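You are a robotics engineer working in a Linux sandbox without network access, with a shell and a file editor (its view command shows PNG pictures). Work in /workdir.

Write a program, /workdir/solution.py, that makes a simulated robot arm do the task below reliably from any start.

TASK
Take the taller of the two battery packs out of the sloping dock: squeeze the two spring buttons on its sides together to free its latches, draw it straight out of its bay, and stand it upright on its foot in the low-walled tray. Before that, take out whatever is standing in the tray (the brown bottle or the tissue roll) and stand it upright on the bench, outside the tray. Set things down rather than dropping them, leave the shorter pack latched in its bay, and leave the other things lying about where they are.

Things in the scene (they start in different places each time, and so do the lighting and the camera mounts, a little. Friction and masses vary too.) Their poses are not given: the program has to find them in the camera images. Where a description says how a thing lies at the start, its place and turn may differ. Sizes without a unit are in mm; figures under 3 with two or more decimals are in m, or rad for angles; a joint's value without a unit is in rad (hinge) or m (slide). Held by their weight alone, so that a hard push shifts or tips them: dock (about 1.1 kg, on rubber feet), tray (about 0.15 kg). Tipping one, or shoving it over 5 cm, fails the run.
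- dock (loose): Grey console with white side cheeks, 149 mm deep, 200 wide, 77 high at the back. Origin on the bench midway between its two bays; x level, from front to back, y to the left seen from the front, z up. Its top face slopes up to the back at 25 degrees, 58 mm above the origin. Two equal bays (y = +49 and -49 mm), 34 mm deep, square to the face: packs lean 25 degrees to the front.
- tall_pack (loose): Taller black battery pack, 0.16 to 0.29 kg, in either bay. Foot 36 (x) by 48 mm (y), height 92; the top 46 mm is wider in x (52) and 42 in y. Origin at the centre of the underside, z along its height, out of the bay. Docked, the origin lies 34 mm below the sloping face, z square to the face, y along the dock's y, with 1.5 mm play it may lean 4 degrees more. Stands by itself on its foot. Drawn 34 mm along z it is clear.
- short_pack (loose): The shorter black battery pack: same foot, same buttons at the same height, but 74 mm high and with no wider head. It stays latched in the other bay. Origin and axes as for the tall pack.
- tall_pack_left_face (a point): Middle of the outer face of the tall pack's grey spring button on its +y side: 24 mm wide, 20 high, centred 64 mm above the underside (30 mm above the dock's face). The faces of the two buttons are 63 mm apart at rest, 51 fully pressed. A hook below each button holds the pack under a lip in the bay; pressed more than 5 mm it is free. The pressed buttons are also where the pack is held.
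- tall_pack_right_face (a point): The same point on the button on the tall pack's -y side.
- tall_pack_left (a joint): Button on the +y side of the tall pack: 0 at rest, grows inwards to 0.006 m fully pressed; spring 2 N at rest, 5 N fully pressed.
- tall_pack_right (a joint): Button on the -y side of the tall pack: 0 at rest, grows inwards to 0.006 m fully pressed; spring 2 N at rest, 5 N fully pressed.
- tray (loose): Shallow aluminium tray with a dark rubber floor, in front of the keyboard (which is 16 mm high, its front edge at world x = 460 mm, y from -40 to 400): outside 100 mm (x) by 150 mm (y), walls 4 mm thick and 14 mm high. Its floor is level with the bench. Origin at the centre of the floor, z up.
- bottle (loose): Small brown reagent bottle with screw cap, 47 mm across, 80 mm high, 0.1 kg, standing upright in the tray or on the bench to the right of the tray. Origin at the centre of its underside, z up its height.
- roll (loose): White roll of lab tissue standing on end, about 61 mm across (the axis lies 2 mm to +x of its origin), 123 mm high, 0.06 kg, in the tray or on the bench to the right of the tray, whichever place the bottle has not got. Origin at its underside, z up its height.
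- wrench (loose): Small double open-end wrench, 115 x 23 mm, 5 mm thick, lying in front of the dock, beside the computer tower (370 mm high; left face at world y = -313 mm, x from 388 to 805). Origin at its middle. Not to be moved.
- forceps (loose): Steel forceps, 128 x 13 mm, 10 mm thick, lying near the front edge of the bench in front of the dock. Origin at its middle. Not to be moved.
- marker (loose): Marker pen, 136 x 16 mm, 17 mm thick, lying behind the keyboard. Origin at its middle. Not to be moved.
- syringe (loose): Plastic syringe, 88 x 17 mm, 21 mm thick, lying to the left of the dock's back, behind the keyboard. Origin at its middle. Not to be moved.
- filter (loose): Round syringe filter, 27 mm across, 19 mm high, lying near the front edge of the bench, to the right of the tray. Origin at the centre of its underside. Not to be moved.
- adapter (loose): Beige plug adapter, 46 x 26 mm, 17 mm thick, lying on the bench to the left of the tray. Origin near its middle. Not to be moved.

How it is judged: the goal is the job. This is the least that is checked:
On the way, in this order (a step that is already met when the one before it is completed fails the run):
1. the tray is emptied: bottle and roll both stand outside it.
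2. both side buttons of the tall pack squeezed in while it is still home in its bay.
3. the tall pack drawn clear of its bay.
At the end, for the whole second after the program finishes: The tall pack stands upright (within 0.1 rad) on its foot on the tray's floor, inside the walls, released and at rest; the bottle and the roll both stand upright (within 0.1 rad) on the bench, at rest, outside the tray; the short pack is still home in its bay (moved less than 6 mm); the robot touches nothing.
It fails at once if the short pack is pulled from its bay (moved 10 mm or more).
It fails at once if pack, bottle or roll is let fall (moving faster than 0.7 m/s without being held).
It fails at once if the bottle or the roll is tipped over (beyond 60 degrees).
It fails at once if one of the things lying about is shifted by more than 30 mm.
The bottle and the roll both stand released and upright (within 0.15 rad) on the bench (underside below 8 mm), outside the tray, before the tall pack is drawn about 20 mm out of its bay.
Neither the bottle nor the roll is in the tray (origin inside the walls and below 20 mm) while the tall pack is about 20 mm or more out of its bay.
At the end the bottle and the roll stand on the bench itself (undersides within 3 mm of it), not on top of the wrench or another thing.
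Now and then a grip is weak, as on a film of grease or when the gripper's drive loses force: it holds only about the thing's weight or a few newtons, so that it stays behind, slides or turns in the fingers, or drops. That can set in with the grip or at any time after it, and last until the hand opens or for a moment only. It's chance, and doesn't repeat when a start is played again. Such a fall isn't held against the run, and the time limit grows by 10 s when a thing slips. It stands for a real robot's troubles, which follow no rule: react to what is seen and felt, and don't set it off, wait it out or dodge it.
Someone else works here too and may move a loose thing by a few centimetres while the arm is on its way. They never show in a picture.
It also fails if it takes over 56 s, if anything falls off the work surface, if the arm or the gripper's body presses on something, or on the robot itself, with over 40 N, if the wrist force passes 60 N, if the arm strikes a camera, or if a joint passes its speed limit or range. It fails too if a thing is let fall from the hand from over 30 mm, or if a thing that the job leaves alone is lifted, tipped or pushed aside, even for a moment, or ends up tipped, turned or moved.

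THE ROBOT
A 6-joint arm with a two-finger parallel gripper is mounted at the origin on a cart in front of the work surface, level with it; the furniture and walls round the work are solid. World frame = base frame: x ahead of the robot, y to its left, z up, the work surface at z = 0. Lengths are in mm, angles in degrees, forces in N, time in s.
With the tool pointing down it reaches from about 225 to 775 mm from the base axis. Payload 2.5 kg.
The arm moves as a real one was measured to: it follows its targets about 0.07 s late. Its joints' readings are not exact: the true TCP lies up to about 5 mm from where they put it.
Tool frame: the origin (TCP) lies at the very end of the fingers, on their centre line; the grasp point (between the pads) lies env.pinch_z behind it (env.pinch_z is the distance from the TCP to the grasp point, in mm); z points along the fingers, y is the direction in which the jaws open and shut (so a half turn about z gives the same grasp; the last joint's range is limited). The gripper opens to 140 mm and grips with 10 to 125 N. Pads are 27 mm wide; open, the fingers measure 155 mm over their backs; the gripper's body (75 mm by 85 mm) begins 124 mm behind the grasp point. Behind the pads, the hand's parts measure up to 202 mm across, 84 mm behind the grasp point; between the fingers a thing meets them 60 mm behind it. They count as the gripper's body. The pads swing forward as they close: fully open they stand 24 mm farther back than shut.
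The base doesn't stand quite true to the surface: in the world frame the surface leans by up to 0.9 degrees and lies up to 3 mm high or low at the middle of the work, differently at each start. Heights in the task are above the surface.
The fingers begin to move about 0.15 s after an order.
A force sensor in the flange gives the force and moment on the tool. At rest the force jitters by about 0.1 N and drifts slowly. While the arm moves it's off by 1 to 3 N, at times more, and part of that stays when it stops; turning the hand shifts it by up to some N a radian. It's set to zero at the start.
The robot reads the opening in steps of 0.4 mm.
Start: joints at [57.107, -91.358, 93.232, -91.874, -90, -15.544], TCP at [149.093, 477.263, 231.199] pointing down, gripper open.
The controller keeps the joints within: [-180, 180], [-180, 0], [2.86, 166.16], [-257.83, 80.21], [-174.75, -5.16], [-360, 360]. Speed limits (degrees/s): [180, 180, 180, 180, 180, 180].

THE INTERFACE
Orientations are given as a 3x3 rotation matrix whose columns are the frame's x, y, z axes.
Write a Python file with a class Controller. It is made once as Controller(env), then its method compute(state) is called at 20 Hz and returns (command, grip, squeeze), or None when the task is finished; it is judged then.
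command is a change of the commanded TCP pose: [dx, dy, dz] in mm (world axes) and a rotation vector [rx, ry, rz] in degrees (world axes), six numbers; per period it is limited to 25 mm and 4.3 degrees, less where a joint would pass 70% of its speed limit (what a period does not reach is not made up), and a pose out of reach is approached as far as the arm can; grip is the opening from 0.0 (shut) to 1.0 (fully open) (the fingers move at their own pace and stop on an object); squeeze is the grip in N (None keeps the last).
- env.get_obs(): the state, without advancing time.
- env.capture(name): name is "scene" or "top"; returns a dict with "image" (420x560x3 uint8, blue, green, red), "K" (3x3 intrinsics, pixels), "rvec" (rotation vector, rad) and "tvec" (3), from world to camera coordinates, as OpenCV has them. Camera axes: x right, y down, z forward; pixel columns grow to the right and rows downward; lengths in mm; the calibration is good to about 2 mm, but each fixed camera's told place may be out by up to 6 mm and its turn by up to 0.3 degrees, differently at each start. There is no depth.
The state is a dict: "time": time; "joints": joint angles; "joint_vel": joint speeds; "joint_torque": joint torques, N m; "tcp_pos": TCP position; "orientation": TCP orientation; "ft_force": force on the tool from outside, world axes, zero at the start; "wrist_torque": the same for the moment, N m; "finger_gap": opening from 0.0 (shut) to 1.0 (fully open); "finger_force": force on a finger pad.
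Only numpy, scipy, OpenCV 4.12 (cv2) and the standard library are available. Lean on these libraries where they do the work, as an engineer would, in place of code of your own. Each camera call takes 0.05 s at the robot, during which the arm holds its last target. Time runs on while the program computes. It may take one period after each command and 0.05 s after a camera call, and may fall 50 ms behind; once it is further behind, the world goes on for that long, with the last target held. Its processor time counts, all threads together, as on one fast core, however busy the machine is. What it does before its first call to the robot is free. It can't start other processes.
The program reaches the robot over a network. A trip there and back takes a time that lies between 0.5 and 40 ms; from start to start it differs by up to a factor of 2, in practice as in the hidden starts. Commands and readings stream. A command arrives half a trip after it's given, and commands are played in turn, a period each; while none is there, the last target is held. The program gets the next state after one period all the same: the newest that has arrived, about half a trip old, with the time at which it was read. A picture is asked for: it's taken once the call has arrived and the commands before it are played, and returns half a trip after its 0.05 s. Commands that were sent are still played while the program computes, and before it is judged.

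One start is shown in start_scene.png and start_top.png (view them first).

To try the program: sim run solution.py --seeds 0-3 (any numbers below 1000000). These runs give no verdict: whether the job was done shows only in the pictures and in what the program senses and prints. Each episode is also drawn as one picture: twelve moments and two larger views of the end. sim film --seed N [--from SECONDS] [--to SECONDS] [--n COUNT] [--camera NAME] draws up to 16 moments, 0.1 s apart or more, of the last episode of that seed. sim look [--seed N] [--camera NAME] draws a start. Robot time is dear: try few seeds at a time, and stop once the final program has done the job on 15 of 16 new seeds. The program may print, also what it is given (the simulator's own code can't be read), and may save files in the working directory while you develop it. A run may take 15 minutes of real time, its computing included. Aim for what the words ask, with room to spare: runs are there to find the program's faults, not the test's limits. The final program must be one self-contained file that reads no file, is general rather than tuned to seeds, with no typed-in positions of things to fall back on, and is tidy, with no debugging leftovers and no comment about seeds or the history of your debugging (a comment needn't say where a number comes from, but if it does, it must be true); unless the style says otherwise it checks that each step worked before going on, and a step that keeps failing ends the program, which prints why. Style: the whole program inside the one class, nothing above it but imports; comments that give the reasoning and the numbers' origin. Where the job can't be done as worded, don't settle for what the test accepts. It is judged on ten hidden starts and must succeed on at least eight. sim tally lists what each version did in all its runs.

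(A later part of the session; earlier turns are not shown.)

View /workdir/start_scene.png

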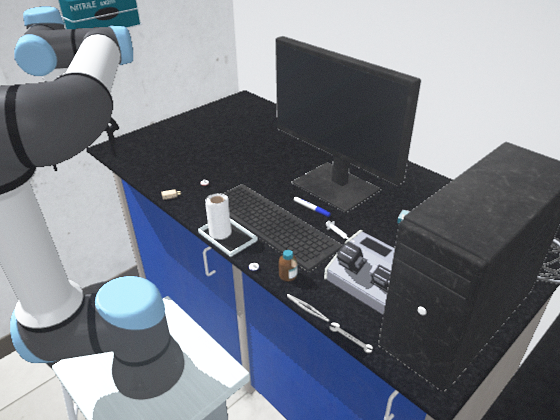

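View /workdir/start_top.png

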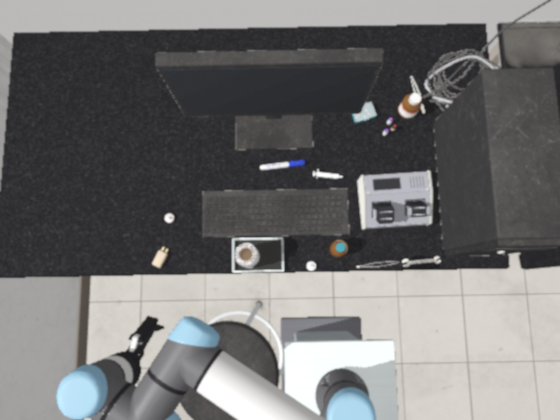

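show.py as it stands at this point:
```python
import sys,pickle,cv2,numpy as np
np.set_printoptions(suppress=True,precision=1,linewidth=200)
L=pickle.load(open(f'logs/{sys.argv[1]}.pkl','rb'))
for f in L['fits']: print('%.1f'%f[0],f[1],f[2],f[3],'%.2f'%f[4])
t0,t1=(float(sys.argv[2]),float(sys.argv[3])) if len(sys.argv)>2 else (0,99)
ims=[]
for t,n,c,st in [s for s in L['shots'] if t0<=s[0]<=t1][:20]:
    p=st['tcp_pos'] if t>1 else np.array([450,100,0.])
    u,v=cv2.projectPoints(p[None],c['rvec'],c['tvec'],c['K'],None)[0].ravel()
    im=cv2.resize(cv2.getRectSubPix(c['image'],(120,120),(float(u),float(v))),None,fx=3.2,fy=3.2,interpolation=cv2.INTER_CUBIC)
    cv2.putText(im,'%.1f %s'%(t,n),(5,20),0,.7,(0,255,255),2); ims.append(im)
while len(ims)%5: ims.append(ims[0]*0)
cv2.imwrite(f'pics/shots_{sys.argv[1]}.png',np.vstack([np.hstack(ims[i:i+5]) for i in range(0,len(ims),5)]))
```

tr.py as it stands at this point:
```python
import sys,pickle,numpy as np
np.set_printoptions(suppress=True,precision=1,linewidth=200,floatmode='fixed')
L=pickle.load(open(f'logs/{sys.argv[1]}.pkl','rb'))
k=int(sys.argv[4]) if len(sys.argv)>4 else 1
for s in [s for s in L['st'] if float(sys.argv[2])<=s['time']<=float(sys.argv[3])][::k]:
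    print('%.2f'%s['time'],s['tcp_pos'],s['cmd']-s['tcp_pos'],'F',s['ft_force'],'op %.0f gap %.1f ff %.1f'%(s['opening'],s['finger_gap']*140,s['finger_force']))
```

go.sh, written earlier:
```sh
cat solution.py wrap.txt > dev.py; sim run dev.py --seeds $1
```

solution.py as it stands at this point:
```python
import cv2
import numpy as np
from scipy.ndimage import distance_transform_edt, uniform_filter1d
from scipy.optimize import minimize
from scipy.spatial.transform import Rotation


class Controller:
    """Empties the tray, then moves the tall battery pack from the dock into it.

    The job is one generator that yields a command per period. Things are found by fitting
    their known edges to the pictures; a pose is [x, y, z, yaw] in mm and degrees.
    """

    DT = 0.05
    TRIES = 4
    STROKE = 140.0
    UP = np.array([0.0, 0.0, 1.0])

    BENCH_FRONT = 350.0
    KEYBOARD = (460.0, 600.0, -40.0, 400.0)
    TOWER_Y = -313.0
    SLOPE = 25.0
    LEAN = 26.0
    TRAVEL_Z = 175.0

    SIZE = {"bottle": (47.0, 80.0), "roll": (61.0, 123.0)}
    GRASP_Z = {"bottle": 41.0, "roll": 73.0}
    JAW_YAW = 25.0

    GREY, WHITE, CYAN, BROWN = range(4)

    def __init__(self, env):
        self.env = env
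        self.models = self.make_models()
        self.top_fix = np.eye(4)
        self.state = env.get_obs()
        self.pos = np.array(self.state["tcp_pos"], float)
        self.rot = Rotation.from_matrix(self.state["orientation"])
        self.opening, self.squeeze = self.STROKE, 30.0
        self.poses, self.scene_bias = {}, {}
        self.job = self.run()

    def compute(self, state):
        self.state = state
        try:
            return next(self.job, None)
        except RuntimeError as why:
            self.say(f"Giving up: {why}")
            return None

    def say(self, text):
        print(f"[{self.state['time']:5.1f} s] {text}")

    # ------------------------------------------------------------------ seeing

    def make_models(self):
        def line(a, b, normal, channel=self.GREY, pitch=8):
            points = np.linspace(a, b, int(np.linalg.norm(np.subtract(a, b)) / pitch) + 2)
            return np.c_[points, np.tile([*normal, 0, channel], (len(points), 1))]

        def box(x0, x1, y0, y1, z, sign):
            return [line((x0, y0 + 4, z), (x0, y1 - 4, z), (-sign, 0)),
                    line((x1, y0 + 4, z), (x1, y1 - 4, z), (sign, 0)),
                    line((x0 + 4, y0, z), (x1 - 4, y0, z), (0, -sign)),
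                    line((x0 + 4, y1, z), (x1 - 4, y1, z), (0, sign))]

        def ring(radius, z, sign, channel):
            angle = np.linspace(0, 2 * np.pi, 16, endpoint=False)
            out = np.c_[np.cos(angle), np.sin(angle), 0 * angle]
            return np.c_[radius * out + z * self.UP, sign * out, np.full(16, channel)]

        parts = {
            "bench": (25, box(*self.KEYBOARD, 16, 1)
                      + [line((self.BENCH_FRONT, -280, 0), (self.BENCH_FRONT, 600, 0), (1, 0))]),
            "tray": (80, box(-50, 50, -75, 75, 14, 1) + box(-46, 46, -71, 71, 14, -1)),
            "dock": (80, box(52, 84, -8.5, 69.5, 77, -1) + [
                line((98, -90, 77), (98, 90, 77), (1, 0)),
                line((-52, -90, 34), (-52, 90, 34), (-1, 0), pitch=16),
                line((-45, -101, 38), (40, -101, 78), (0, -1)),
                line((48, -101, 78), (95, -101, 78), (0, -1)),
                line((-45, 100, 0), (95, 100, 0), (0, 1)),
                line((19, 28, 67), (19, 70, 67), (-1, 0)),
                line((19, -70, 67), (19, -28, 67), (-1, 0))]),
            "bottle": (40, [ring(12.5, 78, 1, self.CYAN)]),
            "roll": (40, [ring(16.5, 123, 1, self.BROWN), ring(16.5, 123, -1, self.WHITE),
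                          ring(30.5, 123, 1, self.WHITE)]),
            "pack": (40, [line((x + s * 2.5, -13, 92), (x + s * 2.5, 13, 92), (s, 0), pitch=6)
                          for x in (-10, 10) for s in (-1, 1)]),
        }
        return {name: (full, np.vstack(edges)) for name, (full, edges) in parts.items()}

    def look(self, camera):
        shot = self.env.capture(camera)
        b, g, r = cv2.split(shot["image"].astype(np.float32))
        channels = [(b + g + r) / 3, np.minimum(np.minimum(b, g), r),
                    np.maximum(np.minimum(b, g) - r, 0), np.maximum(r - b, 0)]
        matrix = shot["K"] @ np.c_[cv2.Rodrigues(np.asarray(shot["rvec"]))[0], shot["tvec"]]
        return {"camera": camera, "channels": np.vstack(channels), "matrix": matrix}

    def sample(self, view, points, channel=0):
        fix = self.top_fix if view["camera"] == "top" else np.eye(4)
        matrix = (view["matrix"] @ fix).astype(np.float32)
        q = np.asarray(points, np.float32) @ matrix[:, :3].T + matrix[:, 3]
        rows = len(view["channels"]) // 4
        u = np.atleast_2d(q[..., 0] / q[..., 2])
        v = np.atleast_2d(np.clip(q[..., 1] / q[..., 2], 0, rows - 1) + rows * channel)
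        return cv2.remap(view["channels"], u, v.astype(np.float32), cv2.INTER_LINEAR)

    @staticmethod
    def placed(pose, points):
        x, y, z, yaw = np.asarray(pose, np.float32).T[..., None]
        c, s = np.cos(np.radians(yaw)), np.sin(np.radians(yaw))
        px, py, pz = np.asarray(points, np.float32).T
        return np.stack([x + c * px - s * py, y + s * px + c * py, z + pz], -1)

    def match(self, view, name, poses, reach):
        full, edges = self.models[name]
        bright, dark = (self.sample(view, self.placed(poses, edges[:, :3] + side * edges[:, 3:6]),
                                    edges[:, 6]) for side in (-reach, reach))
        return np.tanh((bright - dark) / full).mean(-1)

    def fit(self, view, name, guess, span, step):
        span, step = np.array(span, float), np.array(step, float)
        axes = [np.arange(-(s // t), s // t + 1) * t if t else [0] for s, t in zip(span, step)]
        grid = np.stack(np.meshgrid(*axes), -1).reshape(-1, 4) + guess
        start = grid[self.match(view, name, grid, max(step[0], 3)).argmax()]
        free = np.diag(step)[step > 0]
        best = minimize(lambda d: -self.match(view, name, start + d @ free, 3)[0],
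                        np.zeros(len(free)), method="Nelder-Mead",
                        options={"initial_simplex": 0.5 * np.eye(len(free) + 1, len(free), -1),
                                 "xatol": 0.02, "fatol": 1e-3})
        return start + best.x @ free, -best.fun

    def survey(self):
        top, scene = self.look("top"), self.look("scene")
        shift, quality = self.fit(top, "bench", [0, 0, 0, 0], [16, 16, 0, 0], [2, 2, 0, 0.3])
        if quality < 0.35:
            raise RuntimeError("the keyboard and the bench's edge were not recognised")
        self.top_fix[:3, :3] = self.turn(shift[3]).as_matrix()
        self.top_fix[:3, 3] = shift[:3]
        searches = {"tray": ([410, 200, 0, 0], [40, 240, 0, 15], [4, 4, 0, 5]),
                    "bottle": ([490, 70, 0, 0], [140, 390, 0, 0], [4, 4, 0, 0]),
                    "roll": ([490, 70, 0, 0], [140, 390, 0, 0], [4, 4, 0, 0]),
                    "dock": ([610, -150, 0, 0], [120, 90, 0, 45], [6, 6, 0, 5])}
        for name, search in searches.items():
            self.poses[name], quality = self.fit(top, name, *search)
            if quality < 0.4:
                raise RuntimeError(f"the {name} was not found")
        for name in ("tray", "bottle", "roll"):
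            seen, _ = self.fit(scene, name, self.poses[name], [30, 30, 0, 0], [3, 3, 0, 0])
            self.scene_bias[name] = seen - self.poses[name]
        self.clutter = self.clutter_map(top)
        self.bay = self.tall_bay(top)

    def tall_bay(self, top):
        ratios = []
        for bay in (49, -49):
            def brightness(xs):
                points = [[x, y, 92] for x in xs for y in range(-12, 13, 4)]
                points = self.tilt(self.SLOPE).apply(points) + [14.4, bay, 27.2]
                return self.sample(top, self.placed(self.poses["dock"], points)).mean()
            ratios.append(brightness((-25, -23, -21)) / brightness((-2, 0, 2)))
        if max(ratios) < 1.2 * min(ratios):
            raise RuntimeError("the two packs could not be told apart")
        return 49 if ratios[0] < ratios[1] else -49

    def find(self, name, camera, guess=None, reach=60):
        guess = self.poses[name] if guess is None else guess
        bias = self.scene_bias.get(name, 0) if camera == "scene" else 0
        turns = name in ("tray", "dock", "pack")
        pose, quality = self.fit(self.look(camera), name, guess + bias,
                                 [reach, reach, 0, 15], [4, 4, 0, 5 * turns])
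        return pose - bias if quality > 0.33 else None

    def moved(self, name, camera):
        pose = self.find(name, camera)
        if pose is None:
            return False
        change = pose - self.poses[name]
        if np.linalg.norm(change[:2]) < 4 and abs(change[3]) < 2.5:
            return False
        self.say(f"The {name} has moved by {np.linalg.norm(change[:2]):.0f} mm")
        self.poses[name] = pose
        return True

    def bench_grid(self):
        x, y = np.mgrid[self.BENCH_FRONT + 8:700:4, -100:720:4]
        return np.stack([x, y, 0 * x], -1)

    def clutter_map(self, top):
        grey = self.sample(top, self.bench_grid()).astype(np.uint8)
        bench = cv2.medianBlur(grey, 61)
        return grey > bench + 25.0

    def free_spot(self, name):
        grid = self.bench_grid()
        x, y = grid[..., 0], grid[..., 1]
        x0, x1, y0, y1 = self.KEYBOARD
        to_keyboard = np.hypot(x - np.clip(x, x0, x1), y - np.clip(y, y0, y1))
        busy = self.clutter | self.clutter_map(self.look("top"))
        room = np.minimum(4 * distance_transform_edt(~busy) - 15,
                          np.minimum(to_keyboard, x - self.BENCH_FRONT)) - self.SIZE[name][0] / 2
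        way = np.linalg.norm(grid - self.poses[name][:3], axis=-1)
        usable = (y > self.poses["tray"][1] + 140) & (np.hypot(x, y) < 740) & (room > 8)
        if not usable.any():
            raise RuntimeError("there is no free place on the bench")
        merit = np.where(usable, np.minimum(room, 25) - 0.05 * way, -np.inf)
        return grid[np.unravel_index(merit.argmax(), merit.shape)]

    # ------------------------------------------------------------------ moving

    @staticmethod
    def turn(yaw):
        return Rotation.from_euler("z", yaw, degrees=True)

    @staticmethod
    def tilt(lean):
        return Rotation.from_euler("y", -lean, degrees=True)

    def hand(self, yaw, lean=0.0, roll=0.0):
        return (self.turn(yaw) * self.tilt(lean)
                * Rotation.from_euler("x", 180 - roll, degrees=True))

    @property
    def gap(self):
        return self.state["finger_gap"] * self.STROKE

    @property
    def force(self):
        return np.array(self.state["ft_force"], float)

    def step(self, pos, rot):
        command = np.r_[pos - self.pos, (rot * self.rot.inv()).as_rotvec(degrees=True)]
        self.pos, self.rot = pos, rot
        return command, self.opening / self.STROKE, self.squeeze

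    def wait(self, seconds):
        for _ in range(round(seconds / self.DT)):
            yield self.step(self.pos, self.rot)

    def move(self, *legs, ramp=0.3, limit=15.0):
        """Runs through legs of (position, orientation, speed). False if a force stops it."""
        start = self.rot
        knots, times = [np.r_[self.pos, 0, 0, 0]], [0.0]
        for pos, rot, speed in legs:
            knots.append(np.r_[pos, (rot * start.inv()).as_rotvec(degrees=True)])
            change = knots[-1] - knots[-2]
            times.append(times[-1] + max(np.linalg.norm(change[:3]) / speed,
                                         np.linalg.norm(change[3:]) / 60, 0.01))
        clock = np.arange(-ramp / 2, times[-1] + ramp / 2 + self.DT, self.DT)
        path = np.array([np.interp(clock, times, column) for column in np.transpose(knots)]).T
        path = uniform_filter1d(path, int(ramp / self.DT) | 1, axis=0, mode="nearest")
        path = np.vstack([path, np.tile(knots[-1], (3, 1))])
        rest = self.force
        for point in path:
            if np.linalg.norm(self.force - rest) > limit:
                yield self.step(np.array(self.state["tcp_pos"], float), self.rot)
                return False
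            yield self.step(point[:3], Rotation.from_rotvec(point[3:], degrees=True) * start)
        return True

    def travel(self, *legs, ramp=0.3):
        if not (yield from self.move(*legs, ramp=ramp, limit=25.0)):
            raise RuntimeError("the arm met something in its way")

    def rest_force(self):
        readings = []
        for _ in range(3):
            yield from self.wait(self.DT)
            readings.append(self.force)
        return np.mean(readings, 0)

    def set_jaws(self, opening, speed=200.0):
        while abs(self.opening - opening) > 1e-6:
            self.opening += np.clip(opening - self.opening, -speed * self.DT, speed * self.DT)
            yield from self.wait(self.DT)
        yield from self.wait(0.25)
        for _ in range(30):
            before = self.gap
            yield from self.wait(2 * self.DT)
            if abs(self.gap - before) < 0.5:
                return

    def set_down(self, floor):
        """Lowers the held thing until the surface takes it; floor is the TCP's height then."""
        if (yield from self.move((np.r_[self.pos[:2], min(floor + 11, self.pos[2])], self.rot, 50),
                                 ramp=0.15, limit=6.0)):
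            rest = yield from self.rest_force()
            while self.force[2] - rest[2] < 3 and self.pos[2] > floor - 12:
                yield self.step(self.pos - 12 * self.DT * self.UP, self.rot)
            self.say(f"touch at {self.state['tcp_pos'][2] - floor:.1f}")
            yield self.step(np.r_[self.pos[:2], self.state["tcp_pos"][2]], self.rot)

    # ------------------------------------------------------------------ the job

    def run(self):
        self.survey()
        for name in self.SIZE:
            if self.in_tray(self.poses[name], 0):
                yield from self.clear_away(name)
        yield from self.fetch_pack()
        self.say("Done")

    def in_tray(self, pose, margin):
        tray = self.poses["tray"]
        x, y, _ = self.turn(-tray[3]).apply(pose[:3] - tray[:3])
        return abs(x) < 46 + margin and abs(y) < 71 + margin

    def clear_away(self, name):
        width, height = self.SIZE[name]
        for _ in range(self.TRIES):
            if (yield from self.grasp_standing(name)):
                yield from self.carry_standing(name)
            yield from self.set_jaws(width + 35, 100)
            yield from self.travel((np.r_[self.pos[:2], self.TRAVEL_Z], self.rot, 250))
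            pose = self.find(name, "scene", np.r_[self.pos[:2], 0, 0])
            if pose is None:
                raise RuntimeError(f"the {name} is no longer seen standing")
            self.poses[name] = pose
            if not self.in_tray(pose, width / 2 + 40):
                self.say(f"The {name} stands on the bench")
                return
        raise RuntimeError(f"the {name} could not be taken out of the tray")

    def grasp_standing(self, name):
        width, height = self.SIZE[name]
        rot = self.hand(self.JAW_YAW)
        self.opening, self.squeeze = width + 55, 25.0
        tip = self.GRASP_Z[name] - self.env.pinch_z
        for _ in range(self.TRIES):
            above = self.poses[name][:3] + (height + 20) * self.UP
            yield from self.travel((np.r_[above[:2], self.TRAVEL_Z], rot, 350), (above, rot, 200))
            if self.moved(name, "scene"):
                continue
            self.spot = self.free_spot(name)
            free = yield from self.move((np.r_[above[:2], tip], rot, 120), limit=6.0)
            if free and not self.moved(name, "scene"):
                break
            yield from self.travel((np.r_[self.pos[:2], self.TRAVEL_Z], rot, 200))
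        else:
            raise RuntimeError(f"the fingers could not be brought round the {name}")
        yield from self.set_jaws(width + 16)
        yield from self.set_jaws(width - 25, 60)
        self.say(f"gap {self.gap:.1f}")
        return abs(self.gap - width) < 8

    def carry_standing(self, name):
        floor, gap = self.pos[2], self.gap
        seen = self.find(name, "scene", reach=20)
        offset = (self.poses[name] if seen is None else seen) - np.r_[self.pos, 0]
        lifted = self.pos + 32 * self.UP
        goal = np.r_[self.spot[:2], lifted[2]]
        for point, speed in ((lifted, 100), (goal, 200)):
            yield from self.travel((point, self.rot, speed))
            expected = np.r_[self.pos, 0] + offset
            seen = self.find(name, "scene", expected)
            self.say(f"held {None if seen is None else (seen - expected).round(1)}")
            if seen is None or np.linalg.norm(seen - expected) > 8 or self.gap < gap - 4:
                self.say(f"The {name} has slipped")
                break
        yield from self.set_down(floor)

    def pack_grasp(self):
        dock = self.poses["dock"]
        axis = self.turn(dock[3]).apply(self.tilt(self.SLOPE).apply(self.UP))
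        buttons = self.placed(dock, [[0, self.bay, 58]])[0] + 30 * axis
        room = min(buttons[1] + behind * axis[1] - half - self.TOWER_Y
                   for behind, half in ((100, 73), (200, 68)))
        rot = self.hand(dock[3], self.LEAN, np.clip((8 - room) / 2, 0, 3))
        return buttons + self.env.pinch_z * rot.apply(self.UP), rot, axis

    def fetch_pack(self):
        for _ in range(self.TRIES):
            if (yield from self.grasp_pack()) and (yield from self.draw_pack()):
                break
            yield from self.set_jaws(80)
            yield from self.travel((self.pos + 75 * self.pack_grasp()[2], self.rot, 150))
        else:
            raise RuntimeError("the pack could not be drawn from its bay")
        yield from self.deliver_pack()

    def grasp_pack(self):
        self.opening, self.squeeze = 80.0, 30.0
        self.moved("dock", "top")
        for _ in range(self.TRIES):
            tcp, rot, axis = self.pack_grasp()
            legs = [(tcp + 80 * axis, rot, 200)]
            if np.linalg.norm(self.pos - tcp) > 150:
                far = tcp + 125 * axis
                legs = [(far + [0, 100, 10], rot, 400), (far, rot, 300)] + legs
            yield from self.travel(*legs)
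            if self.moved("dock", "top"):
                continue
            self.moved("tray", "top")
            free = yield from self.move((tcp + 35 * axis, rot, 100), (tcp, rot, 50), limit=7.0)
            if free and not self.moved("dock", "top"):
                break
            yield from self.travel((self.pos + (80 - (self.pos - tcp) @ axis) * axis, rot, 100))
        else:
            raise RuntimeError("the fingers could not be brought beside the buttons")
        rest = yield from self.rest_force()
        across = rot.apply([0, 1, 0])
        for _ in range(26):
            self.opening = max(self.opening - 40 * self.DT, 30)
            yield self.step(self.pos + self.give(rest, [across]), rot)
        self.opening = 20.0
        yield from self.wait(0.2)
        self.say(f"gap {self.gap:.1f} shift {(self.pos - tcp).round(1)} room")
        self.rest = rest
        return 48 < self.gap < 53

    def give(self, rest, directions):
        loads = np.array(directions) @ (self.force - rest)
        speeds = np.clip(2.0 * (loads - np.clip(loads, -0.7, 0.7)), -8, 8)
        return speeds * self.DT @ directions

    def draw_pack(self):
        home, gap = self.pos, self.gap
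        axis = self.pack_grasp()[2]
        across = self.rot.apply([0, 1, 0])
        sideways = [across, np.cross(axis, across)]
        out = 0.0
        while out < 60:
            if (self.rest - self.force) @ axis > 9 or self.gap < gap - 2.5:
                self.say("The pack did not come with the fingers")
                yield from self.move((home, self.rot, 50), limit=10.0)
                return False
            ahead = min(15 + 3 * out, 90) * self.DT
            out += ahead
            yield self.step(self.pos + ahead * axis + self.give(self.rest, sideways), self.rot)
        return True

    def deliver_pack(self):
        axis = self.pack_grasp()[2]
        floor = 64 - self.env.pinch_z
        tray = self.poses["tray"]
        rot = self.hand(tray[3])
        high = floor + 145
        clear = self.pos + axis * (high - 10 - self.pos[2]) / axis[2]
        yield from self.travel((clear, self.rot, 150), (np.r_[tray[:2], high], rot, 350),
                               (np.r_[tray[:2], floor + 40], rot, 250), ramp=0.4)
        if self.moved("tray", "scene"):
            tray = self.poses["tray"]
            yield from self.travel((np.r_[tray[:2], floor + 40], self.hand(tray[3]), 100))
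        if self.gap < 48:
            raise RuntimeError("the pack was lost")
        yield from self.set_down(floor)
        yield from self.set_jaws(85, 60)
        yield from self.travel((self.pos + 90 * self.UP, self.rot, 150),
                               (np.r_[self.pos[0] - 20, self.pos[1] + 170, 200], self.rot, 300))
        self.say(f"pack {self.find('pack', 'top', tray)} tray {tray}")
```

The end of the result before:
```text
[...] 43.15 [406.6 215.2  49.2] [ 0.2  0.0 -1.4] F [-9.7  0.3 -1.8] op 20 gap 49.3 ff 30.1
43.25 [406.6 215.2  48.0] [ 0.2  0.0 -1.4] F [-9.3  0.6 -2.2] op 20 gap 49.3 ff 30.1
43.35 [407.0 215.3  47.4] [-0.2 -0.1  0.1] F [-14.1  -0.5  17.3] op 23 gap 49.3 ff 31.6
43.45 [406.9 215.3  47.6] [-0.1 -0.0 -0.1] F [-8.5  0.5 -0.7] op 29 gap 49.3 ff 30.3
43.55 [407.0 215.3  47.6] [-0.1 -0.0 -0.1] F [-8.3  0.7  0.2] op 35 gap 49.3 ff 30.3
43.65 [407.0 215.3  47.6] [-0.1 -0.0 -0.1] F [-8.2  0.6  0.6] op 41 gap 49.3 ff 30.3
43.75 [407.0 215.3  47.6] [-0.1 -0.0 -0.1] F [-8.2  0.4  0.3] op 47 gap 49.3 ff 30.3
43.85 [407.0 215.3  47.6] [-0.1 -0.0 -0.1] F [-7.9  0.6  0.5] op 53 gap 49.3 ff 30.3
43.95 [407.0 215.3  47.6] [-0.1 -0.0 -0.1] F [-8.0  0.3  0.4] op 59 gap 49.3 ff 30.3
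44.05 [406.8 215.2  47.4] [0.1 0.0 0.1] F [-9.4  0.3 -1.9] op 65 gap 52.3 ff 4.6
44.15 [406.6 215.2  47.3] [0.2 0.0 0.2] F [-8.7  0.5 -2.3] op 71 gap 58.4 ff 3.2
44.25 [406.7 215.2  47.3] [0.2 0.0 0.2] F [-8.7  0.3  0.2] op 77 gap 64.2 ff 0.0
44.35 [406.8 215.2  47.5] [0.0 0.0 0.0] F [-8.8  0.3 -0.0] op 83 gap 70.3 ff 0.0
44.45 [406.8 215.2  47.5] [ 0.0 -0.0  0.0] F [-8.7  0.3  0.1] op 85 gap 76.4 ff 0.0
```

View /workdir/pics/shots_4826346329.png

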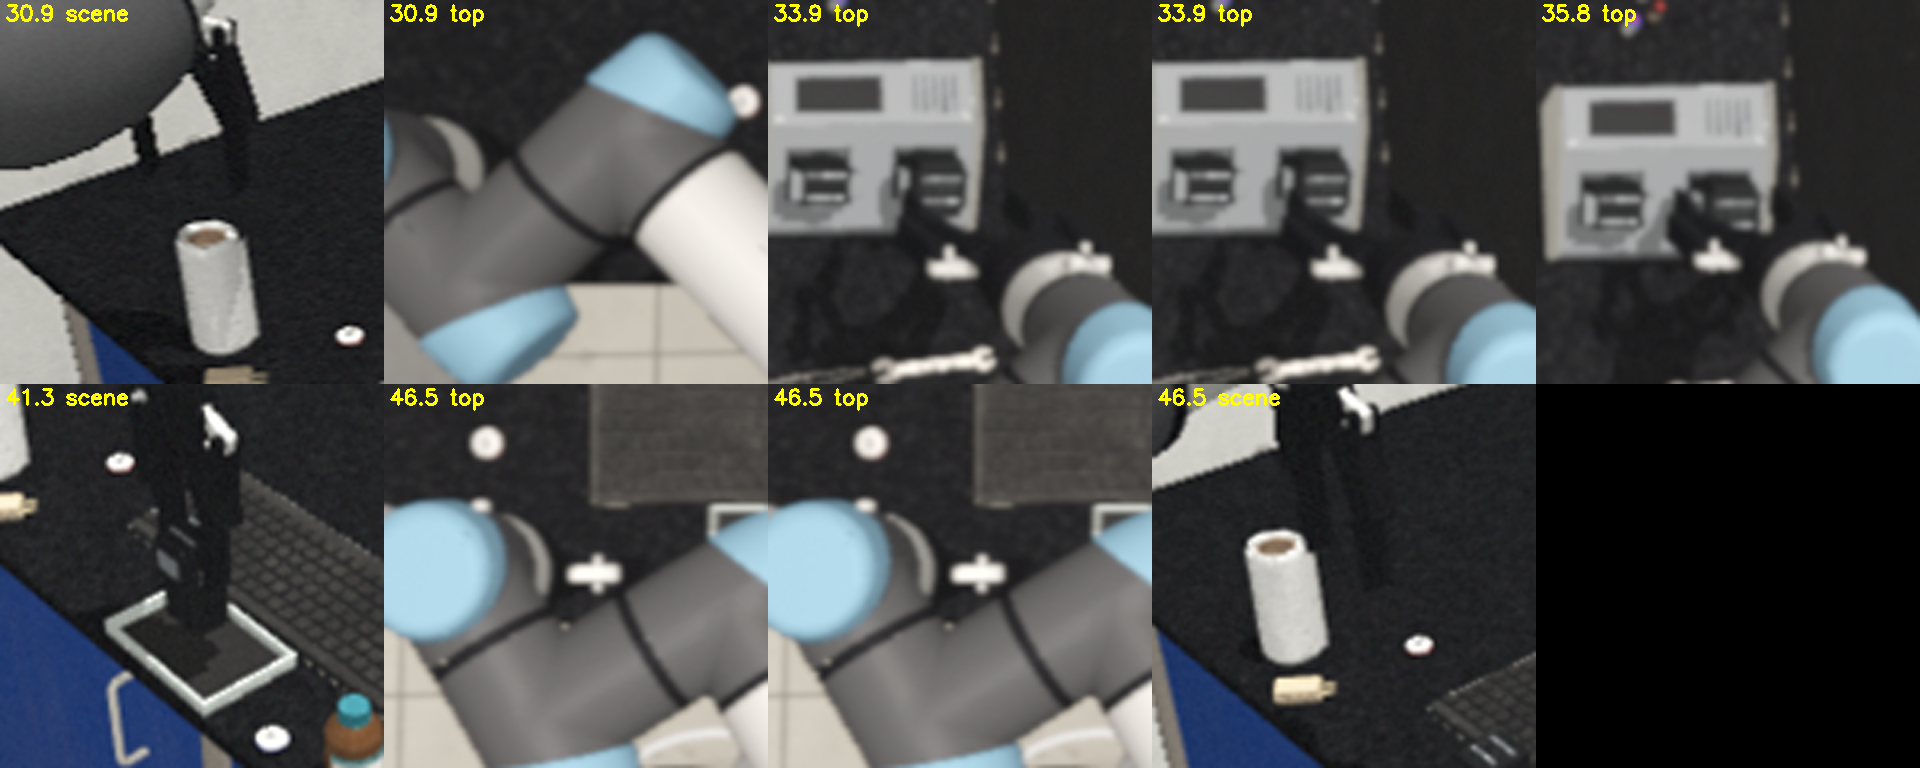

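```bash
cd /workdir; python3 - <<'E'
s=open('solution.py').read()
def rep(a,b):
    global s
    assert s.count(a)==1,(a,s.count(a)); s=s.replace(a,b)
rep('''"bottle": (40, [ring(12.5, 78, 1, self.CYAN)]),''','''"bottle": (60, [ring(12.5, z, 1, self.CYAN) for z in (80, 66)]),''')
rep('''np.maximum(np.minimum(b, g) - r, 0), np''','''200 * np.maximum(np.minimum(b, g) - r, 0) / (g + 30), np''')
a=s.index('    def free_spot'); b=s.index('    # ------------------------------------------------------------------ moving')
s=s[:a]+'''    def free_spot(self, name):
        radius, start = self.SIZE[name][0] / 2, self.poses[name][:3]
        grid = self.bench_grid()
        x, y = grid[..., 0], grid[..., 1]
        x0, x1, y0, y1 = self.KEYBOARD
        to_keyboard = np.hypot(x - np.clip(x, x0, x1), y - np.clip(y, y0, y1))
        busy = self.clutter | self.clutter_map(self.look("top"))
        room = np.minimum(4 * distance_transform_edt(~busy) - 12,
                          np.minimum(to_keyboard, x - self.BENCH_FRONT)) - radius
        usable = ((y > self.poses["tray"][1] + 75 + radius + 25) & (np.hypot(x, y) < 740)
                  & (room > 8))
        if not usable.any():
            raise RuntimeError("there is no free place on the bench")
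        spots = grid[usable]
        lying = self.clutter & (y > self.poses["tray"][1] + 90)
        cells = ((np.linspace(start, spots, 25) - grid[0, 0]) / 4).astype(int)
        passing = 4 * distance_transform_edt(~lying)[cells[..., 0], cells[..., 1]].min(0)
        merit = (np.minimum(room[usable], 25) - 0.06 * np.linalg.norm(spots - start, axis=1)
                 - 10 * (passing < radius + 5))
        return spots[merit.argmax()]

'''+s[b:]
rep('''    def step(self, pos, rot):''','''    @property
    def grip_weak(self):
        return self.state["finger_force"] < 0.5 * self.squeeze

    def step(self, pos, rot):''')
rep('''def move(self, *legs, ramp=0.3, limit=15.0):''','''def move(self, *legs, ramp=0.3, limit=15.0, stop=lambda: False):''')
rep('''                return False
            yield self.step(point''','''                return False
            if stop():
                return False
            yield self.step(point''')
a=s.index('    def clear_away'); b=s.index('    def pack_grasp')
s=s[:a]+'''    def clear_away(self, name):
        width, height = self.SIZE[name]
        self.spot = None
        for _ in range(self.TRIES):
            if (yield from self.grasp_standing(name)):
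                yield from self.carry_standing(name)
            yield from self.set_jaws(width + 35, 120)
            yield from self.travel((np.r_[self.pos[:2], height + 25], self.rot, 250))
            pose = self.find(name, "scene", np.r_[self.pos[:2], 0, 0])
            if pose is None:
                raise RuntimeError(f"the {name} is no longer seen standing")
            self.poses[name] = pose
            if np.linalg.norm(pose[:3] - self.spot) < 25:
                self.say(f"The {name} stands on the bench")
                return
        raise RuntimeError(f"the {name} could not be taken out of the tray")

    def grasp_standing(self, name):
        width, height = self.SIZE[name]
        rot = self.hand(self.JAW_YAW)
        self.opening, self.squeeze = width + 55, 25.0
        tip = self.GRASP_Z[name] - self.env.pinch_z
        for _ in range(self.TRIES):
            above = self.poses[name][:3] + (height + 20) * self.UP
            yield from self.travel((np.r_[above[:2], min(self.pos[2], self.TRAVEL_Z)], rot, 350),
                                   (above, rot, 200))
            if self.moved(name, "scene"):
                continue
            self.moved("tray", "scene")
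            if self.spot is None:
                self.spot = self.free_spot(name)
            free = yield from self.move((np.r_[above[:2], tip], rot, 120), limit=6.0)
            if free and not self.moved(name, "scene"):
                break
            yield from self.travel((np.r_[self.pos[:2], above[2]], rot, 200))
        else:
            raise RuntimeError(f"the fingers could not be brought round the {name}")
        self.opening = width + 16
        yield from self.wait(0.15)
        yield from self.set_jaws(width - 12, 60)
        self.say(f"gap {self.gap:.1f}")
        return abs(self.gap - width) < 8 and not self.grip_weak

    def carry_standing(self, name):
        floor, gap = self.pos[2], self.gap
        seen = self.find(name, "scene", reach=20)
        offset = (self.poses[name] if seen is None else seen) - np.r_[self.pos, 0]
        lifted = self.pos + 26 * self.UP
        goal = np.r_[self.spot[:2], lifted[2]]
        for point, speed in ((lifted, 100), (goal, 150)):
            there = yield from self.move((point, self.rot, speed), stop=lambda: self.grip_weak)
            yield from self.wait(0 if there else 0.2)
            expected = np.r_[self.pos, 0] + offset
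            seen = self.find(name, "scene", expected)
            self.say(f"held {None if seen is None else (seen - expected).round(1)}")
            if not there or seen is None or np.linalg.norm(seen - expected) > 7:
                self.say(f"The {name} has slipped")
                break
        yield from self.set_down(floor)

'''+s[b:]
rep('''                legs = [(far + [0, 100, 10], rot, 400), (far, rot, 300)] + legs
''','''                legs = [(np.r_[self.pos[:2], self.TRAVEL_Z + 20], self.rot, 300),
                        (far + [0, 100, 10], rot, 450), (far, rot, 300)] + legs
''')
rep('''        for _ in range(26):
            self.opening = max(self.opening - 40 * self.DT, 30)
            yield self.step(self.pos + self.give(rest, [across]), rot)
        self.opening = 20.0
        yield from self.wait(0.2)
''','''        for _ in range(24):
            self.opening -= 40 * self.DT
            swing = 0.2 * (47 < self.opening < 61) * axis
            yield self.step(self.pos + swing + self.give(rest, [across, axis]), rot)
''')
rep("return 48 < self.gap < 53","return 48 < self.gap < 52 and not self.grip_weak")
rep("self.gap < gap - 2.5:","self.gap < gap - 2.5 or (self.grip_weak and out < 30):")
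rep('''(np.r_[self.pos[0] - 20, self.pos[1] + 170, 200], self.rot, 300))''','''(np.r_[self.pos[:2], 170], self.rot, 250),
                               (np.r_[self.pos[0], self.pos[1] - 150, 200], self.rot, 300))''')
rep("self.set_jaws(85, 60)","self.set_jaws(80, 80)")
open('solution.py','w').write(s)
E
cat >> wrap.txt <<'E'
    def step(s,pos,rot):
        st=s.state; w = s.opening < s.gap-8 and s.gap>5 and st['finger_force']<12 and getattr(s,'_held',False)
        if st['finger_force']>20: s._held=True
        if s.opening>s.gap: s._held=False
        if w!=getattr(s,'_w',False): s.say('DBG weak %s ff %.1f gap %.1f'%(w,st['finger_force'],s.gap))
        s._w=w
        return super().step(pos,rot)
E
bash go.sh 0,2,3,4,5,6 2>&1 | grep -v drawn
```

```text
seed 0: ran (27.12 s, 0.55 s of it while the program computed)
  peaks (forces smoothed over 0.04 s; joint_speed as a share of its limit): {'wrist_N': 9.75, 'joint_speed': 0.33}
  printed:
    [  5.0 s] gap 46.6
    [  5.9 s] held [-0.6 -0.1  0.   0. ]
    [  7.7 s] held [1.7 4.2 0.  0. ]
    [  9.4 s] touch at 1.8
    [ 11.0 s] The bottle stands on the bench
    [ 17.2 s] gap 49.3 shift [-0.8  2.   1.9] room
    [ 22.8 s] touch at 6.5
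    [ 25.6 s] pack [4.03812473e+02 2.80088998e+02 0.00000000e+00 2.03817708e-01] tray [402.77675165 279.95923265   0.           0.84704517]
    [ 25.6 s] Done
    logs/4973185201.pkl
seed 2: ran (26.75 s, 0.49 s of it while the program computed)
  peaks (forces smoothed over 0.04 s; joint_speed as a share of its limit): {'wrist_N': 12.48, 'joint_speed': 0.34}; upsets: ['roll was moved 19 mm at 3.7 s']
  printed:
    [  5.0 s] gap 46.2
    [  5.9 s] held [-1.  -1.1  0.   0. ]
    [  7.5 s] held [0.3 1.3 0.  0. ]
    [  9.3 s] touch at 1.9
    [ 10.9 s] The bottle stands on the bench
    [ 16.9 s] gap 50.0 shift [-0.7 -0.1  1.5] room
    [ 22.5 s] touch at 5.8
    [ 25.2 s] pack [ 4.01294491e+02  2.26859563e+02  0.00000000e+00 -2.79575468e-01] tray [404.42889993 233.18003565   0.           1.71839856]
    [ 25.2 s] Done
    logs/4973001217.pkl
seed 3: ran (28.19 s, 0.47 s of it while the program computed)
  peaks (forces smoothed over 0.04 s; joint_speed as a share of its limit): {'wrist_N': 20.22, 'joint_speed': 0.49}; upsets: ['roll was moved 25 mm at 1.2 s']
  printed:
    [  2.2 s] The roll has moved by 24 mm
    [  5.4 s] gap 60.4
    [  6.3 s] held [-0.8 -0.9  0.   0. ]
    [  8.5 s] held [-2.2 -3.   0.   0. ]
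    [ 10.1 s] touch at 3.9
    [ 11.8 s] The roll stands on the bench
    [ 17.7 s] gap 49.3 shift [-0.7  1.   1.8] room
    [ 23.9 s] touch at -0.4
    [ 26.7 s] pack [ 3.95668430e+02  2.79837555e+02  0.00000000e+00 -3.42590284e-01] tray [ 4.03475143e+02  2.79102602e+02  0.00000000e+00 -2.08041673e-01]
    [ 26.7 s] Done
    logs/4971456060.pkl
seed 4: ran (28.32 s, 0.42 s of it while the program computed)
  peaks (forces smoothed over 0.04 s; joint_speed as a share of its limit): {'wrist_N': 12.55, 'joint_speed': 0.45}
  printed:
    [  4.9 s] gap 46.2
    [  5.8 s] held [-0.2  0.3  0.   0. ]
    [  8.1 s] held [0.2 1.6 0.  0. ]
    [ 10.1 s] touch at -0.6
    [ 11.7 s] The bottle stands on the bench
    [ 18.0 s] gap 49.3 shift [-0.8  0.5  2. ] room
    [ 24.0 s] touch at 1.8
    [ 26.8 s] pack [407.7788396  314.95450509   0.          -0.64189498] tray [406.10704316 318.20635966   0.           1.676891  ]
    [ 26.8 s] Done
    logs/4975656992.pkl
seed 5: ran (27.1 s, 0.28 s of it while the program computed)
  peaks (forces smoothed over 0.04 s; joint_speed as a share of its limit): {'wrist_N': 13.59, 'joint_speed': 0.45}
  printed:
    [  4.6 s] gap 60.7
    [  5.5 s] held [-1.1 -0.2  0.   0. ]
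    [  7.9 s] held [-2.2 -2.9  0.   0. ]
    [  9.5 s] touch at 4.0
    [ 11.2 s] The roll stands on the bench
    [ 17.3 s] gap 49.3 shift [-0.9  0.   1.9] room
    [ 22.8 s] touch at 6.8
    [ 25.5 s] pack [405.78003968 301.15746799   0.          -1.05463822] tray [ 4.06244302e+02  3.03464923e+02  0.00000000e+00 -2.76124767e-01]
    [ 25.5 s] Done
    logs/5007548711.pkl
seed 6: ran (27.39 s, 0.39 s of it while the program computed)
  peaks (forces smoothed over 0.04 s; joint_speed as a share of its limit): {'wrist_N': 9.27, 'joint_speed': 0.46}
  printed:
    [  4.8 s] gap 46.2
    [  5.6 s] held [-0.4 -0.6  0.   0. ]
    [  7.9 s] held [0.4 1.2 0.  0. ]
    [  9.8 s] touch at 0.4
    [ 11.4 s] The bottle stands on the bench
    [ 17.6 s] gap 49.3 shift [-0.9  1.7  1.4] room
    [ 23.1 s] touch at 4.6
    [ 25.9 s] pack [406.96043515 296.25663305   0.           0.59512983] tray [406.33747115 293.82021454   0.          -1.63392777]
    [ 25.9 s] Done
    logs/5011295238.pkl
6 run
```

View /workdir/pics/film_19_2.png

```bash
cd /workdir; ls pics; python3 show.py 4973185201; python3 tr.py 4973185201 16 18.6 2; sim tally
```

View /workdir/pics/shots_4973185201.png

```text
The path /workdir/pics/film_19_2.png does not exist. Please provide a valid path.
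```

```text
film_18_0.png
film_18_1.png
film_24_0.png
film_24_2.png
film_24_3.png
film_24_4.png
film_24_5.png
film_24_6.png
k.png
look_1.png
o0.png
o1.png
s0.png
s1.png
shots_4772961817.png
shots_4826346329.png
0.0 top bench [ 4.6  0.5  0.  -0. ] 0.71
0.0 top tray [402.8 280.    0.    0.8] 0.70
0.0 top bottle [403.6 267.7   0.    0. ] 0.86
0.0 top roll [ 474.8 -107.6    0.     0. ] 0.77
0.0 top dock [ 635.7 -184.7    0.    -0.7] 0.75
0.0 scene tray [407.5 287.1   0.    0.8] 0.56
0.0 scene bottle [410.9 276.9   0.    0. ] 0.60
0.0 scene roll [ 476.8 -107.8    0.     0. ] 0.77
2.5 scene bottle [410.9 276.9   0.    0. ] 0.57
2.5 scene tray [407.4 288.5   0.    0.5] 0.52
3.9 scene bottle [410.8 276.9   0.    0. ] 0.54
5.0 scene bottle [411.7 275.1   0.    0. ] 0.50
5.9 scene bottle [411.1 275.   26.    0. ] 0.51
7.7 scene bottle [403.8 451.6  26.    0. ] 0.54
11.0 scene bottle [405.  453.3   0.    0. ] 0.51
11.0 top dock [ 635.7 -184.7    0.    -0.6] 0.75
13.9 top dock [ 635.9 -184.7    0.    -0.3] 0.73
13.9 top tray [402.8 280.    0.    0.9] 0.70
15.7 top dock [ 635.5 -184.4    0.    -1. ] 0.72
21.2 scene tray [407.6 287.8   0.    0.3] 0.45
25.6 top pack [403.8 280.1   0.    0.2] 0.92
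16.01 [ 630.6 -233.8   68.3] [0.0 0.0 0.0] F [ 8.2 -9.7  5.1] op 76 gap 79.8 ff 0.0
16.11 [ 630.6 -233.8   68.3] [0.0 0.0 0.0] F [ 8.1 -9.9  4.7] op 72 gap 79.8 ff 0.0
16.21 [ 630.6 -233.8   68.3] [ 0.0  0.0 -0.0] F [ 8.0 -9.8  4.9] op 68 gap 76.4 ff 0.0
16.31 [ 630.6 -233.8   68.3] [0.0 0.0 0.0] F [  8.1 -10.1   5.0] op 64 gap 72.2 ff 0.0
16.41 [ 630.7 -233.6   68.3] [-0.1 -0.0  0.2] F [ 8.6 -7.8  6.2] op 60 gap 68.4 ff 0.4
16.51 [ 630.7 -233.5   68.5] [-0.4  0.1  0.6] F [ 7.5 -7.1  6.9] op 56 gap 64.6 ff 1.2
16.61 [ 630.5 -233.1   68.9] [-0.4  0.0  0.7] F [ 8.4 -8.3  5.9] op 52 gap 60.4 ff 2.7
16.71 [ 630.2 -232.9   69.4] [-0.3 -0.0  0.6] F [ 8.5 -8.3  5.0] op 48 gap 56.5 ff 3.7
16.81 [ 630.0 -232.8   69.8] [-0.1  0.2  0.2] F [ 7.6 -6.2  5.9] op 44 gap 52.7 ff 6.0
16.91 [ 630.1 -232.2   70.1] [-0.6  0.3  0.5] F [ 6.2 -5.3  9.3] op 40 gap 49.3 ff 29.5
17.01 [ 629.7 -231.9   70.3] [0.0 0.1 0.1] F [ 10.3 -10.6   2.4] op 36 gap 49.3 ff 30.0
17.11 [ 629.6 -231.7   70.5] [ 0.2 -0.1 -0.3] F [ 9.6 -9.8  4.0] op 32 gap 49.3 ff 30.1
17.21 [ 629.8 -231.7   70.2] [-0.6 -0.1  1.4] F [ 9.4 -9.6  4.4] op 32 gap 49.3 ff 30.2
17.31 [ 629.3 -231.7   70.9] [-1.1 -0.1  2.7] F [ 9.8 -9.9  2.1] op 32 gap 49.3 ff 30.0
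17.41 [ 628.5 -231.6   72.6] [-1.5 -0.1  3.5] F [ 10.0 -10.1   1.6] op 32 gap 49.3 ff 30.0
17.51 [ 627.4 -231.6   74.9] [-1.9 -0.1  4.6] F [  9.5 -10.3   1.2] op 32 gap 49.3 ff 30.0
17.61 [ 626.0 -231.6   77.9] [-2.6 -0.1  6.0] F [ 9.2 -8.9  1.2] op 32 gap 49.3 ff 30.0
17.71 [ 624.0 -231.6   81.9] [-3.5 -0.1  7.9] F [ 8.1 -9.6  1.6] op 32 gap 49.3 ff 30.0
17.81 [ 621.4 -231.5   87.2] [-4.5 -0.1 10.3] F [ 9.0 -9.7  1.9] op 32 gap 49.3 ff 30.0
17.91 [ 618.0 -231.5   94.2] [-4.9 -0.0 11.5] F [ 8.9 -8.9  1.2] op 32 gap 49.3 ff 30.0
18.01 [ 614.2 -231.4  102.3] [-5.0  0.0 11.5] F [ 8.0 -9.2  1.7] op 32 gap 49.3 ff 30.1
18.11 [ 610.4 -231.3  110.5] [-5.1 -0.0 11.4] F [ 8.1 -9.5  1.7] op 32 gap 49.3 ff 30.1
18.21 [ 606.5 -231.3  118.6] [-3.2 -0.1  7.3] F [  7.2 -10.2   1.1] op 32 gap 49.3 ff 30.1
18.31 [ 603.6 -231.4  125.4] [-1.3  0.1  2.8] F [  8.4 -10.3   3.8] op 32 gap 49.3 ff 30.1
18.41 [ 602.4 -231.2  127.0] [-2.7 -0.1  6.5] F [  8.7 -10.0   1.9] op 32 gap 49.3 ff 30.1
18.51 [ 600.4 -231.1  130.9] [-4.5 -0.1 10.9] F [ 8.5 -9.5  1.5] op 32 gap 49.3 ff 30.1
version 1, cap.py: 16 runs, on seeds 0-15; peak wrist force 0 N, highest fall 0 mm, largest shift of a thing to be left alone 0 mm
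version 2, dev.py: 2 runs, on seeds 0-1; peak wrist force 20 N, highest fall 0 mm, largest shift of a thing to be left alone 0 mm
version 3, dev.py: 6 runs, on seeds 0,2-6; peak wrist force 20 N, highest fall 0 mm, largest shift of a thing to be left alone 1 mm
The program as it stands hasn't run.
```

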